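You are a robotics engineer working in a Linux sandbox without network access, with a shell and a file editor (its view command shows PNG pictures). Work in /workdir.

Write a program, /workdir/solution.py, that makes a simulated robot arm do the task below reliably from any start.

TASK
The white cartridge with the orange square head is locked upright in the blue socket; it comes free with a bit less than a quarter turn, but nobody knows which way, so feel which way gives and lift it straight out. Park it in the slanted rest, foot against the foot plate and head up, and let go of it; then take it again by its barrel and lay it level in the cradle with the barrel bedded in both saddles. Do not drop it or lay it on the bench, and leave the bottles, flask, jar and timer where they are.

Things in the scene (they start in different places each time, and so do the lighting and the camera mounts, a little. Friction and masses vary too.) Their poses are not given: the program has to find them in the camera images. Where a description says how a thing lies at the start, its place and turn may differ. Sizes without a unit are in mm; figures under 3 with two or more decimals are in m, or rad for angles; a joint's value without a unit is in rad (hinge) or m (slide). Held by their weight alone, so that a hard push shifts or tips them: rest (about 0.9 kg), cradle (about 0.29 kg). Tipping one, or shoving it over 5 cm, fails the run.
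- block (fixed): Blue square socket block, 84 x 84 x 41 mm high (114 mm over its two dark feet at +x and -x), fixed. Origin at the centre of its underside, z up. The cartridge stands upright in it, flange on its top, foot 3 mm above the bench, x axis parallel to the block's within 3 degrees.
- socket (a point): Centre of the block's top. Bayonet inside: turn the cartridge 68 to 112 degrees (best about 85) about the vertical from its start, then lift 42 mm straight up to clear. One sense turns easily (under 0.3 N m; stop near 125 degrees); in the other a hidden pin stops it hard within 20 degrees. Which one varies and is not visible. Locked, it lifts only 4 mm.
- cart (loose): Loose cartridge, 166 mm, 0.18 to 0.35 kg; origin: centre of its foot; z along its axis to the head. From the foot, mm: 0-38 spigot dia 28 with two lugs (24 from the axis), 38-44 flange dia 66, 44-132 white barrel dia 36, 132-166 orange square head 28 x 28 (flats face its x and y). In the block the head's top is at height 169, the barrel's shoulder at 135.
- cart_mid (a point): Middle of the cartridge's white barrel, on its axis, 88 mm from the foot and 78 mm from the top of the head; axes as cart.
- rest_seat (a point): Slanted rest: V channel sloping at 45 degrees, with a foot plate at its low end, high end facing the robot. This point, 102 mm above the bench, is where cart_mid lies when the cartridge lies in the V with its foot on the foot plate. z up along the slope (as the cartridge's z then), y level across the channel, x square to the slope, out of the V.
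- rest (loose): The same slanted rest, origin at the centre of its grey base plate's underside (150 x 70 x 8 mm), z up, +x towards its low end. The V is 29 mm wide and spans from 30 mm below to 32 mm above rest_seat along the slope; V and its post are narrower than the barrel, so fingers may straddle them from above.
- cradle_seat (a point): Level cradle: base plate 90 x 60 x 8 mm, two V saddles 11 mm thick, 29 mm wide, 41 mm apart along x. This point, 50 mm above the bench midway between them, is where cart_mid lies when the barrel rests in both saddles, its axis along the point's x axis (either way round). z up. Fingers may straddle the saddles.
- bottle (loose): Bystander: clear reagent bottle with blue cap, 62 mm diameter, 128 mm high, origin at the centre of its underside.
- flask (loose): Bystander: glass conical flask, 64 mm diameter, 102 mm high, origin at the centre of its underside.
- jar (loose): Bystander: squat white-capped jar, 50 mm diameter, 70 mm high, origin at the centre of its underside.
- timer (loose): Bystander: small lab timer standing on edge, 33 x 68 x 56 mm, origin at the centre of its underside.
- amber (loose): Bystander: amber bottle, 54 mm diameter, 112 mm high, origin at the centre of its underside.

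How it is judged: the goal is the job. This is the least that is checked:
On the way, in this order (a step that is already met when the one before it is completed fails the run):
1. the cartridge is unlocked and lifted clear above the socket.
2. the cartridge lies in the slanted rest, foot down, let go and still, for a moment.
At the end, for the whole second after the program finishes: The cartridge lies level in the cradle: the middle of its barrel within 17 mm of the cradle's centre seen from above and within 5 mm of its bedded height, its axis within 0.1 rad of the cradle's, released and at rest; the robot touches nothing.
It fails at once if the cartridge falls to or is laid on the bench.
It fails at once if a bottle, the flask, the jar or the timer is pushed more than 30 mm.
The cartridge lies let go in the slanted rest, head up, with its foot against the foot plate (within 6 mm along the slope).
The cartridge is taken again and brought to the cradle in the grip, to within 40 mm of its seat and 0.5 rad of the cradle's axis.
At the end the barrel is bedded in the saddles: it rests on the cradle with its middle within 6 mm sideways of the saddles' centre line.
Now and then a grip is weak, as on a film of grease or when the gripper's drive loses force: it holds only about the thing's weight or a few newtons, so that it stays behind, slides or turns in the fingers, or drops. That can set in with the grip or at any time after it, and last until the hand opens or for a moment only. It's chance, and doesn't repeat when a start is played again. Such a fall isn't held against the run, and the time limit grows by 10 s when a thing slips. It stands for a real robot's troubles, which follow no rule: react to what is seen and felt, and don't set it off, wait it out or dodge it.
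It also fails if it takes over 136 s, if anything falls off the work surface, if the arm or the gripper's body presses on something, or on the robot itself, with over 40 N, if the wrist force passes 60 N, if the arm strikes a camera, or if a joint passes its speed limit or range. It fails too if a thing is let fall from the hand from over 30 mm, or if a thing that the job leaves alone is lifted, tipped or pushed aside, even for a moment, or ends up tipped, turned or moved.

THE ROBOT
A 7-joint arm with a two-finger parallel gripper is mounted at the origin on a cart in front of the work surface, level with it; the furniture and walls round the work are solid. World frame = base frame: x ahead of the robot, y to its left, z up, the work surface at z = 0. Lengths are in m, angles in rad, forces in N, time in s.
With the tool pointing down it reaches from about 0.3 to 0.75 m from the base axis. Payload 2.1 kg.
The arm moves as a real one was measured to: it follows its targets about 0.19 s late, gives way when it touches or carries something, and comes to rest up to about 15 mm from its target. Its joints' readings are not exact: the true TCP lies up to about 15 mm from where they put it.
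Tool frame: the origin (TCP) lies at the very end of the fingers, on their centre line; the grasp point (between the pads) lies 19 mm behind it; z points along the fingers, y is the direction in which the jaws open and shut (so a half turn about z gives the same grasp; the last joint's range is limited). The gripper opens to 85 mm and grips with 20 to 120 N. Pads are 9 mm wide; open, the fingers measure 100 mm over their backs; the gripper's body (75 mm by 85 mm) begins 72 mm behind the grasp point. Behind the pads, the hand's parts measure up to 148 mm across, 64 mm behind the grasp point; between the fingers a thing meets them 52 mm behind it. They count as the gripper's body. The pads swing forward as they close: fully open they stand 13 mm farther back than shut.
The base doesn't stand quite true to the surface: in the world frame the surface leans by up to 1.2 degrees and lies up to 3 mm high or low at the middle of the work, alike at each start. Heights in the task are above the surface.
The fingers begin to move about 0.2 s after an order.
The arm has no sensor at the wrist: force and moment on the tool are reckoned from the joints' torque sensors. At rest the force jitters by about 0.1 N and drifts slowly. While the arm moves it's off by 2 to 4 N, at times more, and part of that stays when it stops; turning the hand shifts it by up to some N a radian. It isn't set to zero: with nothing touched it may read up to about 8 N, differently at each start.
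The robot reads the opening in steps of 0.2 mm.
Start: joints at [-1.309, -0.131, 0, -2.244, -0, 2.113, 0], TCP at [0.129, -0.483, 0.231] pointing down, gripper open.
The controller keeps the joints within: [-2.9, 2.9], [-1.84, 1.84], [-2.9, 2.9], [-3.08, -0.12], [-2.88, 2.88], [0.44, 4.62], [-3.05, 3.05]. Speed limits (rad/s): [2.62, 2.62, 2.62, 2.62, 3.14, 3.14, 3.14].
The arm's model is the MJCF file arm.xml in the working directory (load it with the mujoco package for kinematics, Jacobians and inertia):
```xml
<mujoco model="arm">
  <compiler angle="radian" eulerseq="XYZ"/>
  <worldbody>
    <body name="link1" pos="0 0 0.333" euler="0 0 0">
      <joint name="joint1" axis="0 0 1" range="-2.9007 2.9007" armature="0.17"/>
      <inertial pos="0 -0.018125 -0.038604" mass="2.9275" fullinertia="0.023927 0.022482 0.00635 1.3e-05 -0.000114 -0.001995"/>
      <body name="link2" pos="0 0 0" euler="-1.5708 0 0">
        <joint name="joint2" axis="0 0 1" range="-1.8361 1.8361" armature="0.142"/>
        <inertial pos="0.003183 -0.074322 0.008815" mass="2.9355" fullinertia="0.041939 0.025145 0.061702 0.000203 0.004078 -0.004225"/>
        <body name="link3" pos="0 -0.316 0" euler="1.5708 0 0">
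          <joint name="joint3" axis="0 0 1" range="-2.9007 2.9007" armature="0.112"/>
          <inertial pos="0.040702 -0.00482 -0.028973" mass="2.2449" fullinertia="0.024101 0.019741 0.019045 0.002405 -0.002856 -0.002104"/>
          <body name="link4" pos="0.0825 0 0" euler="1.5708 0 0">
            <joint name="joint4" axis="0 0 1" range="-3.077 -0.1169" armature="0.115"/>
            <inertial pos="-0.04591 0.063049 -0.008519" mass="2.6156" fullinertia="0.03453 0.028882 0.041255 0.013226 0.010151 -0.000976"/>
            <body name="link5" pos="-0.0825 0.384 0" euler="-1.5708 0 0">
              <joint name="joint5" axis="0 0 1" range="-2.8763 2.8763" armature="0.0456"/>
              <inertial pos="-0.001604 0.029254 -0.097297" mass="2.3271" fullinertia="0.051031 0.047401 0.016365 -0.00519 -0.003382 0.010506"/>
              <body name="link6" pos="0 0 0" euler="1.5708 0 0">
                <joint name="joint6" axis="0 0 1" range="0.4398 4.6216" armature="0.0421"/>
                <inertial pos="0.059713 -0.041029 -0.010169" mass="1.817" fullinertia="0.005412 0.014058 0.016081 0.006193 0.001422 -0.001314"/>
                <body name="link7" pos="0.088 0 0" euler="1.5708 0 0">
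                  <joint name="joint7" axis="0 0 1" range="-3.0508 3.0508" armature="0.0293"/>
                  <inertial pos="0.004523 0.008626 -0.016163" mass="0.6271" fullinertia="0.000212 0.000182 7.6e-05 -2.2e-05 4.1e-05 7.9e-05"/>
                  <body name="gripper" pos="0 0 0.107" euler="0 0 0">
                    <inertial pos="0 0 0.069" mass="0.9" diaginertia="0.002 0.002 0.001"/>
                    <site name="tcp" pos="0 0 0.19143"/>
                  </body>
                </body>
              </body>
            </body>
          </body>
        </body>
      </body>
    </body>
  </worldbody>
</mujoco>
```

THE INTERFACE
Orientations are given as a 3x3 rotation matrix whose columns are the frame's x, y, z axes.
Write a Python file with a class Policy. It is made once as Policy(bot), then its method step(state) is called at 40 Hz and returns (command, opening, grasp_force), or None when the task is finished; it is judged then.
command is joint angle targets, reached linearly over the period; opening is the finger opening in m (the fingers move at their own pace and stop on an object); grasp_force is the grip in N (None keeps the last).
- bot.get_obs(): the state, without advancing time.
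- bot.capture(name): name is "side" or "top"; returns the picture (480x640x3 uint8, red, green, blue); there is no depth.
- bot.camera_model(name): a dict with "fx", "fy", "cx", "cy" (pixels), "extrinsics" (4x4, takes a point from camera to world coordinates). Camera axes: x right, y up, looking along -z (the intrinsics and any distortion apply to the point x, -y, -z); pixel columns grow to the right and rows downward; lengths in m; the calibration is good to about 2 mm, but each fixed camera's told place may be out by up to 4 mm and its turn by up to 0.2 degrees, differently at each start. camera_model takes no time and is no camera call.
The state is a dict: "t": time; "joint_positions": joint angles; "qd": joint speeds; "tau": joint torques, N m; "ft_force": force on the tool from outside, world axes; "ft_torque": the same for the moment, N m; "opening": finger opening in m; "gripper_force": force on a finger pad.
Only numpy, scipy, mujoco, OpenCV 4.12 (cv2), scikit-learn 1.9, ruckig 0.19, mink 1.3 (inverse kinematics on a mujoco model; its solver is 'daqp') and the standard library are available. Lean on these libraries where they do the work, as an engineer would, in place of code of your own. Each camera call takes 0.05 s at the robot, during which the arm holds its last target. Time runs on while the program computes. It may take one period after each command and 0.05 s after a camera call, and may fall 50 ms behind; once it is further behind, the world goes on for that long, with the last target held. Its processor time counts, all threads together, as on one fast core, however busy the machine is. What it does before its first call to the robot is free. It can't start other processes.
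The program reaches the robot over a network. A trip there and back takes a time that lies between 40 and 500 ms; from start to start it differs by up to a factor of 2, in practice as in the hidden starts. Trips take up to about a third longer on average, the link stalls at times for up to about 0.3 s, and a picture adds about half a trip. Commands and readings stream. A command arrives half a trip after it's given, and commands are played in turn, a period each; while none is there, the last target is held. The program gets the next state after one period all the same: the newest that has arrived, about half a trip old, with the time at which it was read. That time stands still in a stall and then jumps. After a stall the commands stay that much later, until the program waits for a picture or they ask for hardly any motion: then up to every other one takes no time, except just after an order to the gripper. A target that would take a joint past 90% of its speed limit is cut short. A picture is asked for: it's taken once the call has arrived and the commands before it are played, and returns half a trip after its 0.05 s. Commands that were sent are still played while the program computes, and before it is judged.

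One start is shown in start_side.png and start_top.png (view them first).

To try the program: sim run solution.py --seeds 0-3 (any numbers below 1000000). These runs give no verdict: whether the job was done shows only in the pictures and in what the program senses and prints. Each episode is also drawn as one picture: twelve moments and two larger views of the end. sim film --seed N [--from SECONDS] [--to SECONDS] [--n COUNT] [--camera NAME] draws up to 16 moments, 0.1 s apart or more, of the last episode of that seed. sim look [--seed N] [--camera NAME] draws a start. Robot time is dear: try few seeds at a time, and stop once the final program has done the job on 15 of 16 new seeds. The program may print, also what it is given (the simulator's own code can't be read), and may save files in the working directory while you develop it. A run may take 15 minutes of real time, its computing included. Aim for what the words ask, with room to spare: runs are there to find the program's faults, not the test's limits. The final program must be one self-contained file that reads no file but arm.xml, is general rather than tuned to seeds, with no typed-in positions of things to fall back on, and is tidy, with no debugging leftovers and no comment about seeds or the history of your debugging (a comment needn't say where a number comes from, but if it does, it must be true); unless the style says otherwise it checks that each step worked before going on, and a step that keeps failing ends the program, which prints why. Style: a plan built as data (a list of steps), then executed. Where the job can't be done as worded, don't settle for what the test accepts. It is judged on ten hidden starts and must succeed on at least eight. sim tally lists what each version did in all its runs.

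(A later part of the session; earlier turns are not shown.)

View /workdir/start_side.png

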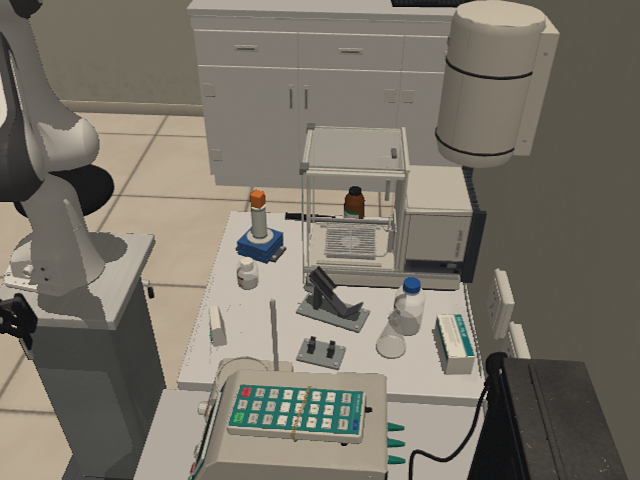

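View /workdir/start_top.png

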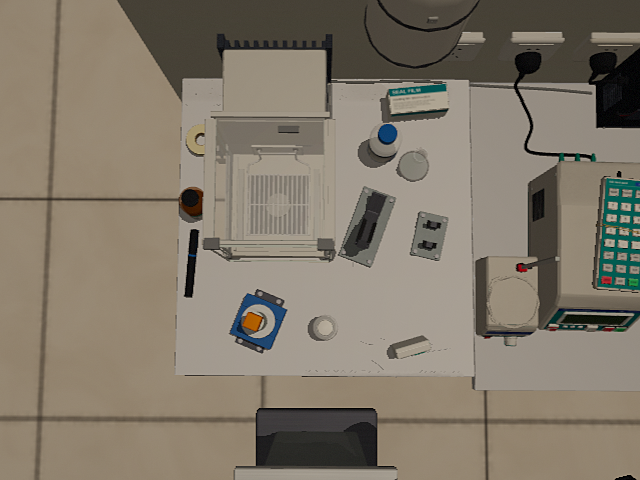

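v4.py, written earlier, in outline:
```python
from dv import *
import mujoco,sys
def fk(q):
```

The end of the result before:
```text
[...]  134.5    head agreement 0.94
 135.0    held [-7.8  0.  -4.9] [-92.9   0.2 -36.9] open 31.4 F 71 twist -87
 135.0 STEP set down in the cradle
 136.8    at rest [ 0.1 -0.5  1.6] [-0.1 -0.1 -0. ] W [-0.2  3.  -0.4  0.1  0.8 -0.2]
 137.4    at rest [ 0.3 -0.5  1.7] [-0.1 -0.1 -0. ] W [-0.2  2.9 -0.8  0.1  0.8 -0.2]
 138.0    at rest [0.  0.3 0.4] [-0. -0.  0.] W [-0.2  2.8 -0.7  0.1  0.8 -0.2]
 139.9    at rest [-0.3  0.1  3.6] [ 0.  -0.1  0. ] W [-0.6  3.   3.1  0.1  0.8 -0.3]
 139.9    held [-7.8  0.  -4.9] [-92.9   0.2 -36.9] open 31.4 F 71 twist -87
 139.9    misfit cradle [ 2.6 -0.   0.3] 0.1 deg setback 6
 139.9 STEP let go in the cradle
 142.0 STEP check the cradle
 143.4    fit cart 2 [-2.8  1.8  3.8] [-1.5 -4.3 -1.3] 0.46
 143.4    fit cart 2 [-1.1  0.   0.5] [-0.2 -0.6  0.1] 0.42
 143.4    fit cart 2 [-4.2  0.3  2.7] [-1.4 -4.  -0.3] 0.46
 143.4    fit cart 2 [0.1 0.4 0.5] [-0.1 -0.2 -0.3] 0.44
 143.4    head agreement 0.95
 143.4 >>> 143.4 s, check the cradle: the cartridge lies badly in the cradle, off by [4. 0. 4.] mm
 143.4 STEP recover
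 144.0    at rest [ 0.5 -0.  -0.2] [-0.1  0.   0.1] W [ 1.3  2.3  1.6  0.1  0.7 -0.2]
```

```bash
cd /workdir; sim film --seed 105 --from 43 --to 56 --n 12 --camera side; cat show.py; python show.py 47349
```

View /workdir/pics/a.png

```bash
cd /workdir; cat src/a_geom.py src/c_vision.py
```

```text
picture: /workdir/pics/part_2_105.png
from v4 import *
exec(open('solution.py').read())
R=pickle.load(open(f'data/r_{sys.argv[1]}.pkl','rb'));L=[]
def cam(d):
    c=Camera.__new__(Camera);c.__dict__.update(d);return c
for t,g,T,P,scr,a in R['fits']:
    for c,rgb in P:
        U=T if T is not None else g[0];im=overlay(Picture(cam(c),rgb),placed(U,CARTRIDGE),U[:3,3],62,3,scr,O=outline);cv2.putText(im,'%.1f %s'%(t,'' if T is not None else 'NONE'),(5,18),0,.6,(0,0,255),2);L.append(im)
if L: cv2.imwrite('pics/z.png',mont(L,5))
G=R['log'];t=[l[0]['t'] for l in G]
plot([('F',[l[0]['ft_force'] for l in G]),('M',[l[0]['ft_torque'] for l in G]),('open,gf',[(l[0]['opening']*1000,l[0]['gripper_force']) for l in G]),('perr',np.clip([fk(l[0]['joint_positions'])[0]-fk(l[1])[0] for l in G],-.01,.01))],'pics/p.png',x=t)
```

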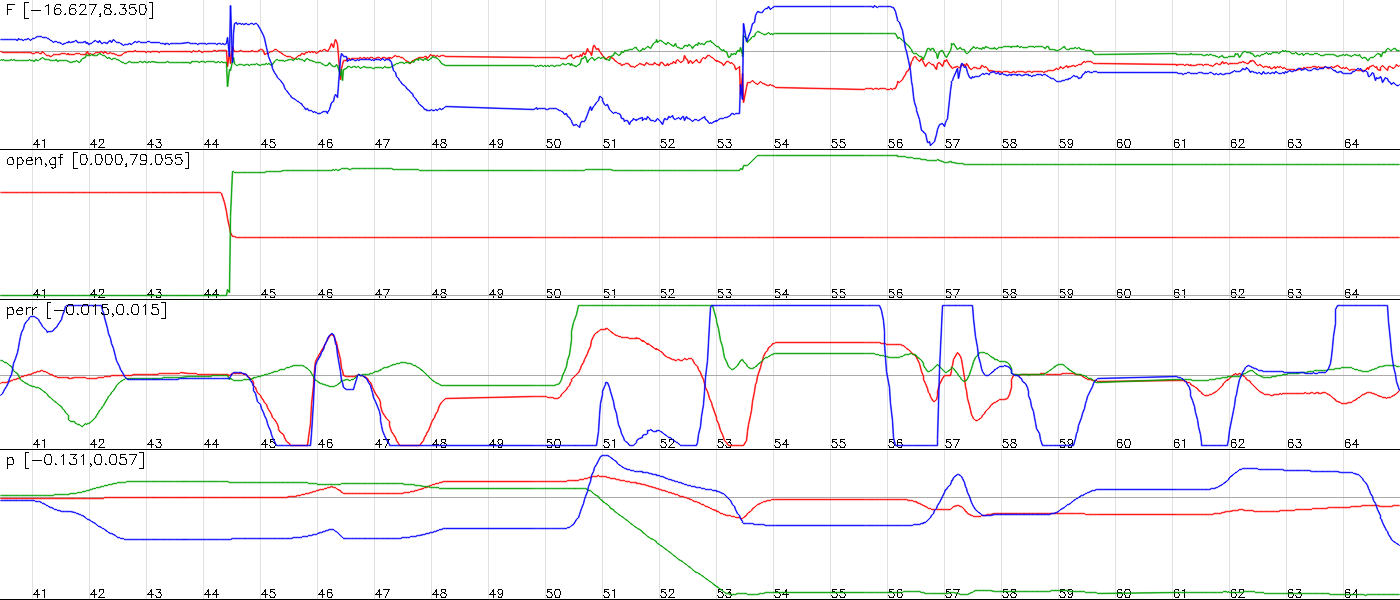

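```text
"""Unlock the cartridge, park it in the slanted rest, take it by the barrel and lay it in the cradle.

The job is the list PLAN near the end of this file. Each step is a generator that yields once per control
period, checks its own result and raises Fault if that is wrong; the rest of the plan is then replaced by the
steps that suit where the cartridge is found to be.

Things are located by fitting the outlines of simple solids to the edges in the two pictures. The hand is
located in the same way, which calibrates the joint readings against the cameras.
Poses are 4x4 matrices in the world frame. A cartridge pose is that of the middle of its barrel.
"""
from collections import Counter, deque, namedtuple
from functools import cache, cached_property
from itertools import product

import cv2
import mink
import mujoco
import numpy as np
import ruckig
from scipy.spatial import ConvexHull
from scipy.spatial.transform import Rotation

cv2.setNumThreads(1)

MM = 1e-3
DEG = np.pi / 180
PERIOD = 1 / 40
UP = np.array([0.0, 0.0, 1.0])


class Fault(Exception):
    """A step did not have the effect that it should."""


# ---------------------------------------------------------------- poses

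def pose(position=(0, 0, 0), turn=(0, 0, 0)):
    """Pose from a position and a rotation vector."""
    T = np.eye(4)
    T[:3, :3] = Rotation.from_rotvec(turn).as_matrix()
    T[:3, 3] = position
    return T


def pose_from_axes(position, z, y):
    """Pose with the given z axis, and its y axis as near to y as can be."""
    z = unit(z)
    x = unit(np.cross(y, z))
    T = pose(position)
    T[:3, :3] = np.column_stack([x, np.cross(z, x), z])
    return T


def unit(v):
    return v / np.linalg.norm(v, axis=-1, keepdims=True)


def apply(T, points):
    return np.asarray(points) @ T[:3, :3].T + T[:3, 3]


def relative(frame, T):
    return np.linalg.solve(frame, T)


def shifted(T, offset):
    return pose(offset) @ T


def turned(T, turn):
    """T turned about its own origin by a rotation vector in world axes."""
    return pose(T[:3, 3], turn) @ shifted(T, -T[:3, 3])


def difference(start, end):
    """Shift and rotation vector, in world axes, that take one pose to another."""
    return end[:3, 3] - start[:3, 3], Rotation.from_matrix(end[:3, :3] @ start[:3, :3].T).as_rotvec()


def angle_between(a, b):
    return np.arctan2(np.linalg.norm(np.cross(a, b)), np.dot(a, b))


# ---------------------------------------------------------------- solids
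# A solid is a list of convex parts, each an array of corners. The builders take mm.

def box(x, y, z):
    return MM * np.array([(a, b, c) for a in x for b in y for c in z], float)


def cylinder(radius, z, centre=(0, 0), sides=20):
    angles = np.arange(sides) * 2 * np.pi / sides
    return MM * np.array([(centre[0] + radius * np.cos(a), centre[1] + radius * np.sin(a), c)
                          for a in angles for c in z])


def placed(T, solid):
    return [apply(T, part) for part in solid]


def screw_places(half_length, half_width):
    return [(a * (half_length - 8), b * (half_width - 8)) for a in (-1, 1) for b in (-1, 1)]


def base_plate(half_length, half_width):
    screws = [cylinder(4.5, (8, 10), centre, 8) for centre in screw_places(half_length, half_width)]
    return [box((-half_length, half_length), (-half_width, half_width), (0, 8))] + screws


HEAD = box((-14, 14), (-14, 14), (44, 78))
CARTRIDGE = [cylinder(14, (-88, -50)), cylinder(33, (-50, -44)), cylinder(18, (-44, 44)), HEAD]
FOOT = (0, 0, -88 * MM)
HEAD_CENTRE, HEAD_WIDTH, BARREL_WIDTH = 61 * MM, 28 * MM, 36 * MM

SOCKET_SEAT = pose((0, 0, 91 * MM))
BLOCK = [box((-42, 42), (-42, 42), (0, 41)), box((-57, 57), (-30, 30), (0, 7))] + placed(SOCKET_SEAT, CARTRIDGE)

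REST_PLATE = (75, 35)
REST_SEAT = pose((-7.5 * MM, 0, 102 * MM), (0, -45 * DEG, 0))
REST_FRAME = placed(REST_SEAT, [box((-30, -15), (-14.5, 14.5), (-30, 32)),
                                box((-39, -35), (-15, 15), (-90, 25)),
                                box((-39, 9), (-15, 15), (-94, -88))]) + [box((-43, -32), (-13, 13), (8, 75))]
REST = base_plate(*REST_PLATE) + REST_FRAME

CRADLE_PLATE = (45, 30)
CRADLE_SEAT = pose((0, 0, 50 * MM), (0, -90 * DEG, 0))
CRADLE_SADDLES = [box((15 * end, 26 * end), (-13, 13), (8, 36)) for end in (-1, 1)]
CRADLE = base_plate(*CRADLE_PLATE) + CRADLE_SADDLES

# The built-in instrument that hides the near edge of the bench from the side camera.
INSTRUMENT = [box((450, 725), (-700, -425), (0, 190))]

BOTTLE_RADIUS, BOTTLE_HEIGHT = 31 * MM, 128 * MM

# The arm's last link with the lug on its side, in the tool frame.
WRIST = [cylinder(45, (-350, -186))] + placed(pose(turn=45 * DEG * UP), [box((0, 90), (-28, 28), (-240, -205))])


def finger_swing(opening):
    """Angle by which a finger's links have swung in from fully open."""
    return np.arctan2(37.6, 43) - np.arcsin((opening / MM / 2 - 5.1) / 57.1)


def tip_setback(opening):
    """How far, in mm, the fingertips stand behind the TCP."""
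    swing = finger_swing(opening)
    return 56.9 - 37.6 * np.sin(swing) - 43 * np.cos(swing)


def hand_body(opening):
    """The black parts of the hand in the tool frame. Pivots are given as y + iz."""
    def link(a, b, radius, half_width):
        ends = [cylinder(radius, (-half_width, half_width), (c.real, c.imag), 8) for c in (a, b)]
        return np.vstack(ends)[:, [2, 0, 1]]

    swing, y, z = np.exp(1j * finger_swing(opening)), opening / MM / 2, -tip_setback(opening)
    outer, inner = 30.6 - 125j, 12.7 - 118.5j
    knuckle, reach = outer + swing * (31.5 - 4.1j), swing * (37.6 + 43j)
    finger = [link(outer, knuckle, 6, 6), link(knuckle, outer + reach, 6, 12),
              link(inner, inner + reach, 5, 14), link(outer + reach, inner + reach, 6, 9),
              np.vstack([box((-9, 9), (y + 7, y + 15), (z - 60,)), box((-5, 5), (y + 7, y + 13), (z - 23,))])]
    palm = np.vstack([box((-11, 11), (-40, 40), (-143, -135)), box((-21, 21), (-23, 23), (-143, -103))])
    return [cylinder(37.5, (-191, -143)), palm] + finger + [part * (1, -1, 1) for part in finger]


def hand_pads(opening):
    y, z = opening / MM / 2, -tip_setback(opening)
    return [box((-4.5, 4.5), (side * y, side * (y + 7)), (z - 50, z)) for side in (-1, 1)]


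# ---------------------------------------------------------------- vision

class Camera:
    """Pinhole camera; its image centre may be shifted to make it agree with the other camera."""

    def __init__(self, model):
        self.pose = np.array(model["extrinsics"], float)
        self.position = self.pose[:3, 3]
        self.focal = np.array([model["fx"], -model["fy"]])
        self.centre = np.array([model["cx"], model["cy"]])

    def project(self, points):
        local = (points - self.position) @ self.pose[:3, :3]
        return self.centre - self.focal * local[..., :2] / local[..., 2:]

    def ray(self, pixel):
        return unit(self.pose[:3, :3] @ np.append((pixel - self.centre) / self.focal, -1))


class Picture:
    """A colour picture with the camera that took it."""

    def __init__(self, camera, rgb):
        self.camera, self.rgb = camera, rgb
        self.light = np.median(rgb[::8, ::8], axis=(0, 1))
        self._gradients = {}

    def gradients(self, blur):
        """Slopes of brightness and of red minus blue, each along the columns and along the rows."""
        if blur not in self._gradients:
            mixed = cv2.transform(self.rgb.astype(np.float32), np.float32([[1 / 3] * 3, [0.5, 0, -0.5]]))
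            smooth = cv2.GaussianBlur(mixed, (0, 0), blur)
            self._gradients[blur] = cv2.merge([cv2.Scharr(smooth, -1, dx, 1 - dx, scale=1 / 32) for dx in (1, 0)])
        return self._gradients[blur]

    def edges(self, pixels, normals, blur, dark):
        """How plainly, 0 to 1, an edge square to each normal is seen; if dark, with the darker side inside."""
        g = cv2.remap(self.gradients(blur), pixels.astype(np.float32), None, cv2.INTER_LINEAR)
        nx, ny = normals.astype(np.float32).T
        across, along = g[..., 0] * nx + g[..., 2] * ny, g[..., 0] * ny - g[..., 2] * nx
        if not dark:
            across = np.abs(across) + np.abs(g[..., 1] * nx + g[..., 3] * ny)
        strength = np.maximum(across - 0.5 * np.abs(along), 0)
        return strength / (strength + 8 / blur)

    @cached_property
    def orange(self):
        """Mask of what is orange, once the colour of the light is taken out."""
        red, green, blue = cv2.split(self.rgb * np.float32(self.light.mean() / self.light))
        return np.uint8((1.45 * red > green + blue) & (red > 70) & (green > blue + 5) & (red > 1.1 * green))


def hulls(solid):
    """The face planes of each part of a placed solid."""
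    return [ConvexHull(part).equations for part in solid]


def hidden(points, eye, screens):
    """Which of the points lie in or behind any of the hulls as seen from the eye."""
    result = np.zeros(len(points), bool)
    for faces in screens:
        outside = points @ faces[:, :3].T + faces[:, 3]
        rate = (eye - points) @ faces[:, :3].T + 1e-12
        crossing = -outside / rate
        result |= np.where(rate < 0, crossing, 0).max(1) < np.where(rate > 0, crossing, 1).min(1)
    return result


def outline(solid, camera, screens=(), dark=False):
    """Points on the visible outlines of a placed solid's parts, and their outward normals in the picture.

    A dark solid shows no edges within its own silhouette. Screens are hulls of other things that may hide it.
    """
    points, normals, owner = [], [], []
    for index, part in enumerate(solid):
        pixels = camera.project(part)
        ring = ConvexHull(pixels).vertices
        ring = np.append(ring, ring[0])
        sides = np.diff(pixels[ring], axis=0)
        ends = np.append(0, np.cumsum(np.linalg.norm(sides, axis=1)))
        stations = np.arange(0.75, ends[-1], 1.5)
        points.append(np.column_stack([np.interp(stations, ends, axis) for axis in part[ring].T]))
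        normals.append(unit(sides[np.searchsorted(ends, stations) - 1, ::-1] * (1, -1)))
        owner += [index] * len(stations)
    points, normals, owner = np.vstack(points), np.vstack(normals), np.array(owner)
    probes = points + (0.3 if dark else -0.2 * MM) * unit(points - camera.position)
    covered = hidden(points, camera.position, screens)
    for index, faces in enumerate(hulls(solid)):
        covered |= hidden(probes, camera.position, [faces]) & (owner != index)
    return points[~covered], normals[~covered]


Fit = namedtuple("Fit", "pose score")


def fit(solid, guess, pictures, shifts=(), turns=(), screens=(), dark=False, blurs=(1.6, 0.9, 0.7)):
    """Fit a solid's outline to the pictures by a cross-entropy search, from coarse to fine.

    Shifts and turns are the world vectors along and about which the pose is free; their lengths say how far
    the guess is likely to be off. The score, 0 to 1, says how plainly the outline is seen.
    """
    freedoms = np.array([np.r_[v, 0, 0, 0] for v in shifts] + [np.r_[0, 0, 0, v] for v in turns])
    random = np.random.default_rng(0)
    mean, spread = np.zeros(len(freedoms)), np.eye(len(freedoms))
    T, score = guess, 0.0
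    for blur in blurs:
        views = [(p, *outline(placed(T, solid), p.camera, screens, dark)) for p in pictures]
        views = [(p, (points - T[:3, 3]) @ T[:3, :3], normals) for p, points, normals in views if len(points)]
        if not views:
            return Fit(guess, 0.0)
        for count in (400, 150, 100, 100) if blur == blurs[0] else (100, 80, 80):
            trials = random.multivariate_normal(mean, spread, count)
            moves = trials @ freedoms
            axes = (Rotation.from_rotvec(moves[:, 3:]).as_matrix() @ guess[:3, :3]).transpose(0, 2, 1)
            origins = guess[:3, 3] + moves[:, None, :3]
            scores = np.hstack([p.edges(p.camera.project(points @ axes + origins), normals, blur, dark)
                                for p, points, normals in views]).mean(1)
            best = np.argsort(0.003 * (trials ** 2).sum(1) - scores)[:12]
            weights = np.arange(12.0, 0, -1) ** 2
            steps = trials[best] - mean
            spread = 0.15 * spread + 0.85 * (steps.T * weights) @ steps / weights.sum()
            mean, score = np.average(trials[best], 0, weights), scores[best[0]]
        move = mean @ freedoms
        T = shifted(turned(guess, move[3:]), move[:3])
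    return Fit(T, score)


def find_heads(top, side):
    """Bright orange patches of the top picture, brightest first, as (place, the pictures that show it).

    A patch that the side camera doesn't see is taken to be a head lying on the bench.
    """
    def patches(picture):
        count, labels, stats, centres = cv2.connectedComponentsWithStats(picture.orange)
        return [(np.percentile(picture.rgb[labels == i, 0], 80), picture.camera.ray(centres[i]))
                for i in range(1, count) if 40 < stats[i, cv2.CC_STAT_AREA] < 900]

    eye, other_eye, others, found = top.camera.position, side.camera.position, patches(side), []
    for red, ray in sorted(patches(top), key=lambda patch: -patch[0]):
        if red < 0.8 * top.light[0]:
            break
        head, least = (eye + ray * (HEAD_WIDTH / 2 + 3 * MM - eye[2]) / ray[2], [top]), 20 * MM
        for _, other in others:
            a, b = np.linalg.lstsq(np.column_stack([ray, -other]), other_eye - eye)[0]
            a, b = eye + a * ray, other_eye + b * other
            if np.linalg.norm(a - b) < least and 0 < a[2] < 0.25:
                head, least = ((a + b) / 2, [top, side]), np.linalg.norm(a - b)
        found.append(head)
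    return found


def guess_block(top, side):
    """Rough poses of the block: under anything orange at the height of the locked cartridge's head."""
    height = SOCKET_SEAT[2, 3] + HEAD_CENTRE
    return [pose((x, y, 0), yaw * DEG * UP) for (x, y, z), _ in find_heads(top, side) if abs(z - height) < 25 * MM
            for yaw in (-30, 0, 30)]


def guess_plate(top, size, frame):
    """Rough poses of a base plate: where its four sides, its four screws and its dark frame show together."""
    cell, cells, middle = 2 * MM, 400, np.array([0.55, 0.0, 8 * MM])
    ticks = (np.arange(cells) - cells / 2) * cell
    grid = middle + np.dstack([*np.meshgrid(ticks, ticks), np.zeros((cells, cells))])
    plan = cv2.remap(cv2.cvtColor(top.rgb, cv2.COLOR_RGB2GRAY).astype(np.float32),
                     top.camera.project(grid).astype(np.float32), None, cv2.INTER_LINEAR,
                     borderMode=cv2.BORDER_REPLICATE)
    length, width = size

    def at(image, x, y):
        return np.roll(image, (-round(y * MM / cell), -round(x * MM / cell)), (0, 1))

    found = []
    for yaw in range(-60, 61, 3):
        view = cv2.warpAffine(plan, cv2.getRotationMatrix2D((cells / 2, cells / 2), yaw, 1), (cells, cells),
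                              borderMode=cv2.BORDER_REPLICATE)
        gx, gy = (np.abs(cv2.Sobel(view, -1, dx, 1 - dx, scale=1 / 8)) for dx in (1, 0))
        ends = cv2.blur(np.clip((gx - gy) / 8, 0, 1), (1, width))
        sides = cv2.blur(np.clip((gy - gx) / 8, 0, 1), (length, 1))
        spots = np.clip((cv2.GaussianBlur(view, (0, 0), 1.2) - cv2.GaussianBlur(view, (0, 0), 2.2)) / 6, 0, 1)
        shade = np.clip((cv2.blur(view, (41, 41)) - cv2.blur(view, (5, 9))) / 30, 0, 1)
        score = (at(ends, length, 0) + at(ends, -length, 0) + at(sides, 0, width) + at(sides, 0, -width)) / 4
        score *= 0.5 + sum(at(spots, *place) for place in screw_places(*size)) / 4
        score *= 0.2 + sum(at(shade, part[:, 0].mean() / MM, 0) for part in frame) / len(frame)
        _, peak, _, (column, row) = cv2.minMaxLoc(score)
        found.append((peak, pose(middle, yaw * DEG * UP) @ pose((ticks[column], ticks[row], -middle[2]))))
    return [T for _, T in sorted(found, key=lambda item: -item[0])[:2]]


def locate_fixtures(top, side):
    """Poses of the block, the rest and the cradle. Also shifts the side camera to agree with the top one."""
    wanted = [("block", BLOCK, guess_block(top, side), 12 * DEG),
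              ("rest", REST, guess_plate(top, REST_PLATE, REST_FRAME), 2 * DEG),
              ("cradle", CRADLE, guess_plate(top, CRADLE_PLATE, CRADLE_SADDLES), 2 * DEG)]
    found = []
    for name, solid, guesses, doubt in wanted:
        fits = [fit(solid, guess, [top], 3 * MM * np.eye(3)[:2], [doubt * UP], blurs=(1.2, 0.7)) for guess in guesses]
        best = max(fits, key=lambda f: f.score, default=Fit(None, 0))
        if best.score < 0.3:
            raise Fault(f"the {name} is not to be seen")
        found.append((solid, best.pose))
    scene = [part for solid, T in found for part in placed(T, solid)]
    middle = np.mean([T[:3, 3] for _, T in found], axis=0)
    mismatch = fit(scene, pose(), [side], 6 * MM * side.camera.pose[:3, :2].T, screens=hulls(INSTRUMENT)).pose
    side.camera.centre += side.camera.project(apply(mismatch, middle)) - side.camera.project(middle)
    return [fit(solid, T, [top, side], MM * np.diag([1, 1, 2]), [0.5 * DEG * UP], hulls(INSTRUMENT),
                blurs=(1.2, 0.7)).pose for solid, T in found]


def locate_bottles(top, block):
    """Places on the bench of what shows a round blue cap."""
    blue = cv2.inRange(cv2.cvtColor(top.rgb, cv2.COLOR_RGB2HSV), (98, 100, 60), (125, 255, 255))
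    _, _, stats, centres = cv2.connectedComponentsWithStats(blue)
    places = []
    for (_, _, width, height, area), centre in zip(stats[1:], centres[1:]):
        ray = top.camera.ray(centre)
        place = (top.camera.position + ray * (BOTTLE_HEIGHT - top.camera.position[2]) / ray[2]) * (1, 1, 0)
        like_a_cap = 150 < area < 450 and area > 0.55 * max(width, height) ** 2
        if like_a_cap and np.linalg.norm(place - block[:3, 3]) > 80 * MM:
            places.append(place)
    return places


def head_agreement(cart, pictures, screens):
    """Share of the cartridge's head, as far as it should be in view, that is orange in the pictures."""
    inside = apply(cart, box((-11, -4, 4, 11), (-11, -4, 4, 11), (48, 57, 66, 75)))
    hits = []
    for picture in pictures:
        in_view = ~hidden(inside, picture.camera.position, hulls(placed(cart, CARTRIDGE[:-1])) + screens)
        columns, rows = np.clip(np.round(picture.camera.project(inside[in_view])), 0, (639, 479)).astype(int).T
        hits += list(picture.orange[rows, columns] > 0)
    return (sum(hits) + 4) / (len(hits) + 4)


def likeliest(solid, guesses, pictures, screens=(), blur=2.5):
    """Poses of a solid, sorted by how well its outline agrees with the pictures, the best first."""
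    def agreement(T):
        seen = [np.zeros(5)]
        for picture in pictures:
            points, normals = outline(placed(T, solid), picture.camera, screens)
            if len(points):
                seen.append(picture.edges(picture.camera.project(points)[None], normals, blur, False)[0])
        return np.concatenate(seen).mean()

    return sorted(guesses, key=agreement, reverse=True)


def locate_cartridge(guesses, pictures, screens, shift, tilt, sideways=None, min_score=0.22):
    """Best fit of the cartridge from the guesses, the earlier ones preferred; None if it isn't there.

    A guess may be off by `shift` (mm) along x, y and z, and by `tilt` (degrees) about x and y, where z is its
    axis and y is `sideways`, if that is given. Its spin shows in the head alone and is searched apart.
    """
    best = Fit(None, min_score)
    for guess in guesses:
        axes = (guess if sideways is None else pose_from_axes((0, 0, 0), guess[:3, 2], sideways))[:3, :3].T
        shifts, turns = MM * np.diag(shift) @ axes, DEG * np.diag(tilt) @ axes[:2]
        rough = fit(CARTRIDGE, guess, pictures, shifts, turns, screens, blurs=(1.6, 0.9)).pose
        spins = [rough @ pose(turn=spin * DEG * UP) for spin in sorted(range(-42, 45, 6), key=abs)]
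        spun = likeliest([HEAD], spins, pictures, screens, 1.6)[0]
        found = fit(CARTRIDGE, spun, pictures, shifts / 3, turns / 3, screens, blurs=(0.7,))
        score = found.score * min(1, head_agreement(found.pose, pictures, screens) / 0.6)
        if score > best.score + 0.03:
            best = Fit(found.pose, score)
    return best.pose


def search_cartridge(top, side):
    """The pose of a cartridge that may lie anywhere in view, or None."""
    for head, pictures in find_heads(top, side)[:2]:
        slopes, shift, tilt = (-35, -9, 8, 25, 45, 65, 88), (5, 5, 3), (5, 5)
        if len(pictures) == 1:
            slopes, shift, tilt = [-9], (0.2, 5, 3), (5, 0.2)        # on the bench it rests on its flange and its head
        headings = [(bearing, slope) for slope in slopes
                    for bearing in np.linspace(0, 360, 1 + int(30 * np.cos(slope * DEG)), endpoint=False)]
        guesses = [pose_from_axes(head - HEAD_CENTRE * axis, axis, np.cross(UP, axis))
                   for axis in Rotation.from_euler("ZY", headings, degrees=True).apply((-1, 0, 0))]
        guesses = [T for T in guesses if apply(T, np.vstack(CARTRIDGE))[:, 2].min() > -20 * MM]
        cart = locate_cartridge(likeliest(CARTRIDGE, guesses, pictures)[:5], pictures, [], shift, tilt, min_score=0.3)
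        if cart is not None:
            return cart
    return None
```

View /workdir/pics/z.png

```bash
cd /workdir; export OMP_NUM_THREADS=1; cat > t10.py <<'E'
from v4 import *
exec(open('solution.py').read());np.set_printoptions(precision=0,linewidth=200)
R=pickle.load(open('data/r_46824.pkl','rb'));kin=Kinematics();W=Workspace(kin)
c=R['seats']['rest'];print(c[:3,3]/MM,c[:3,2]*100);axis=c[:3,2]
frame=pose_from_axes(c[:3,3],axis,np.cross(axis,UP))
for angle in (40,45,50,60,75):
  for roll in (-25,-20,-15,-10,-5,0,5,10,15,20,25):
    o=[]
    for flip in (0,np.pi):
        g=frame@pose(turn=roll*DEG*UP)@pose(turn=(0,(180+angle)*DEG,0))@pose(.008*UP)@pose(turn=flip*UP)
        q=kin.solve(g)
        if q is None or g[1,2]<0:continue
        b=kin.balls(q);o.append(('hand58/48',[round(distance(apply(g,np.vstack(hand_body(w))),W.FURNITURE[1:])/MM) for w in(.058,.048)],'arm',round(distance(b[:,:3],W.FURNITURE[1:],b[:,3])/MM)))
    if o:print(angle,roll,o)
E
python t10.py; ls data | head -80; ls *.py
```

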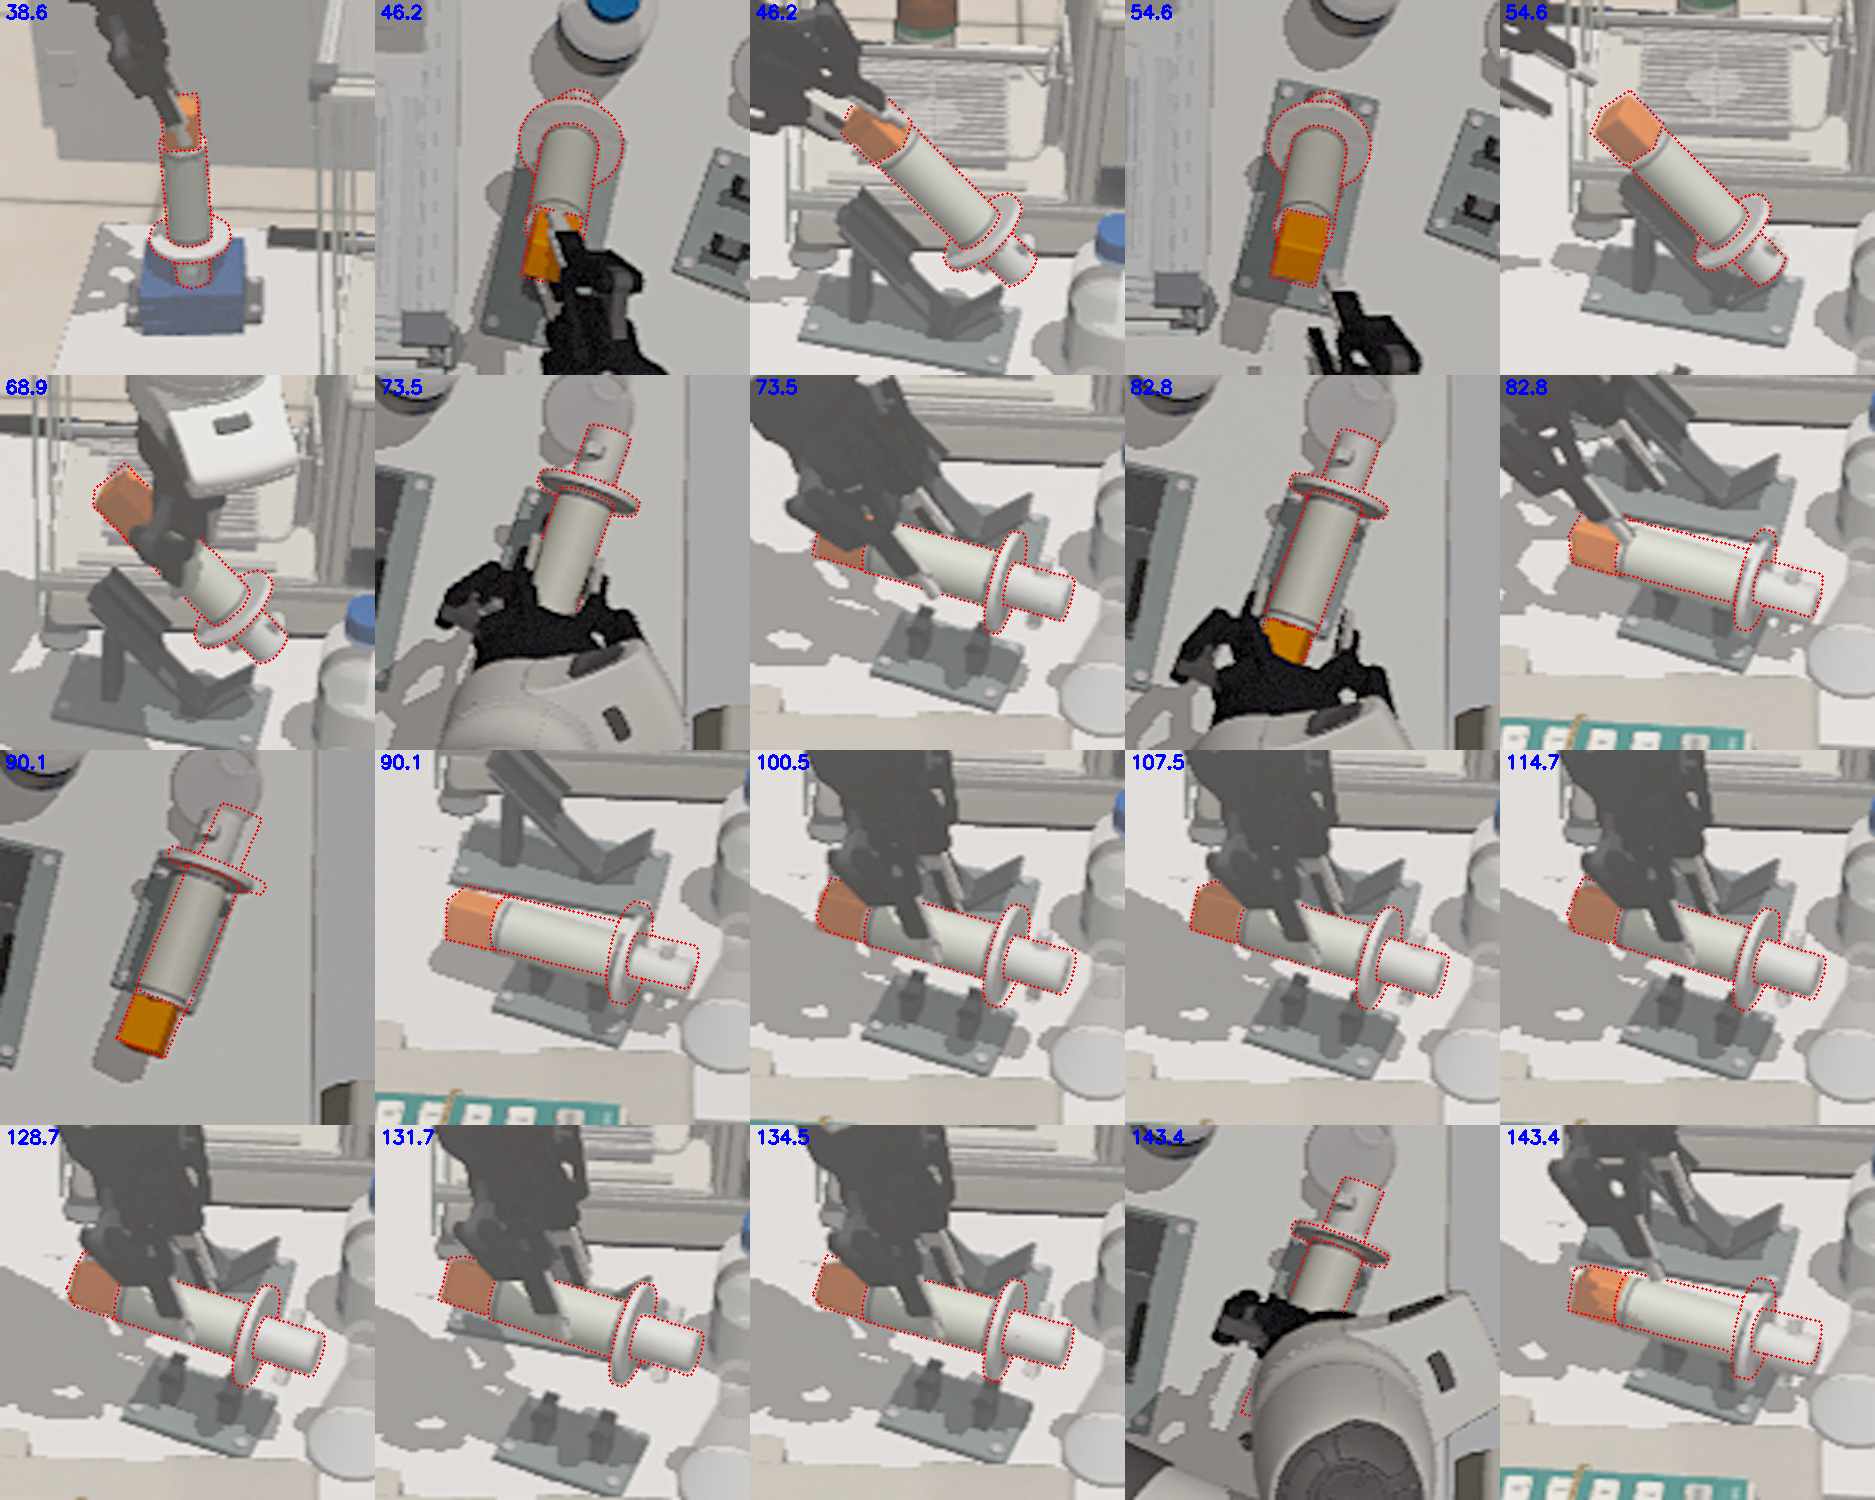

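```text
[598. -73. 102.] [-70.  11.  71.]
40 -25 [('hand58/48', [6, 9], 'arm', 32)]
40 -20 [('hand58/48', [0, 3], 'arm', 30)]
40 -15 [('hand58/48', [-4, -4], 'arm', 29)]
40 -10 [('hand58/48', [-11, -11], 'arm', 22)]
40 -5 [('hand58/48', [-18, -18], 'arm', 10)]
45 -25 [('hand58/48', [8, 12], 'arm', 35)]
45 -20 [('hand58/48', [3, 7], 'arm', 30)]
45 -15 [('hand58/48', [-2, -1], 'arm', 27)]
45 -10 [('hand58/48', [-8, -8], 'arm', 25)]
45 -5 [('hand58/48', [-16, -15], 'arm', 14)]
50 -25 [('hand58/48', [11, 15], 'arm', 42)]
50 -20 [('hand58/48', [5, 9], 'arm', 36)]
50 -15 [('hand58/48', [0, 3], 'arm', 32)]
50 -10 [('hand58/48', [-6, -5], 'arm', 29)]
50 -5 [('hand58/48', [-14, -13], 'arm', 18)]
50 0 [('hand58/48', [-21, -21], 'arm', 4)]
60 -25 [('hand58/48', [16, 20], 'arm', 59)]
60 -20 [('hand58/48', [10, 14], 'arm', 50)]
60 -15 [('hand58/48', [4, 8], 'arm', 42)]
60 -10 [('hand58/48', [-2, 0], 'arm', 36)]
60 -5 [('hand58/48', [-9, -9], 'arm', 26)]
60 0 [('hand58/48', [-18, -18], 'arm', 10)]
75 -25 [('hand58/48', [19, 22], 'arm', 53)]
75 -20 [('hand58/48', [16, 19], 'arm', 40)]
75 -15 [('hand58/48', [9, 13], 'arm', 30)]
75 -10 [('hand58/48', [2, 7], 'arm', 21)]
75 -5 [('hand58/48', [-4, -3], 'arm', 15)]
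75 0 [('hand58/48', [-13, -13], 'arm', 12)]
e1_0.48469.pkl
fix.pkl
r_44899.pkl
r_44899.txt
r_45098.pkl
r_45098.txt
r_45354.pkl
r_45354.txt
r_45499.pkl
r_45499.txt
r_45753.pkl
r_45753.txt
r_45803.pkl
r_45803.txt
r_45868.pkl
r_45868.txt
r_45954.pkl
r_45954.txt
r_46048.pkl
r_46048.txt
r_46379.pkl
r_46379.txt
r_46734.pkl
r_46734.txt
r_46763.pkl
r_46763.txt
r_46824.pkl
r_46824.txt
r_46897.pkl
r_46897.txt
r_46954.pkl
r_46954.txt
r_47116.pkl
r_47116.txt
r_47349.pkl
r_47349.txt
r_48069.pkl
r_48069.txt
r_48292.pkl
r_48292.txt
r_48308.pkl
r_48308.txt
r_48469.pkl
r_48469.txt
r_48472.pkl
r_48472.txt
r_48786.pkl
r_48786.txt
start0.pkl
start1.pkl
start10.pkl
start11.pkl
start2.pkl
start3.pkl
start4.pkl
start5.pkl
start6.pkl
start7.pkl
start8.pkl
start9.pkl
audit.py
dev.py
devtail.py
drop.py
droptail.py
dv.py
ed.py
exp1.py
pl.py
probe.py
probe2.py
show.py
solution.py
sp.py
t1.py
t10.py
t2.py
t3.py
t4.py
t5.py
t6.py
t7.py
t8.py
t9.py
t9d.py
v1.py
v10.py
v11.py
v12.py
v2.py
v3.py
v4.py
v5.py
v6.py
v7.py
v8.py
v9.py
```

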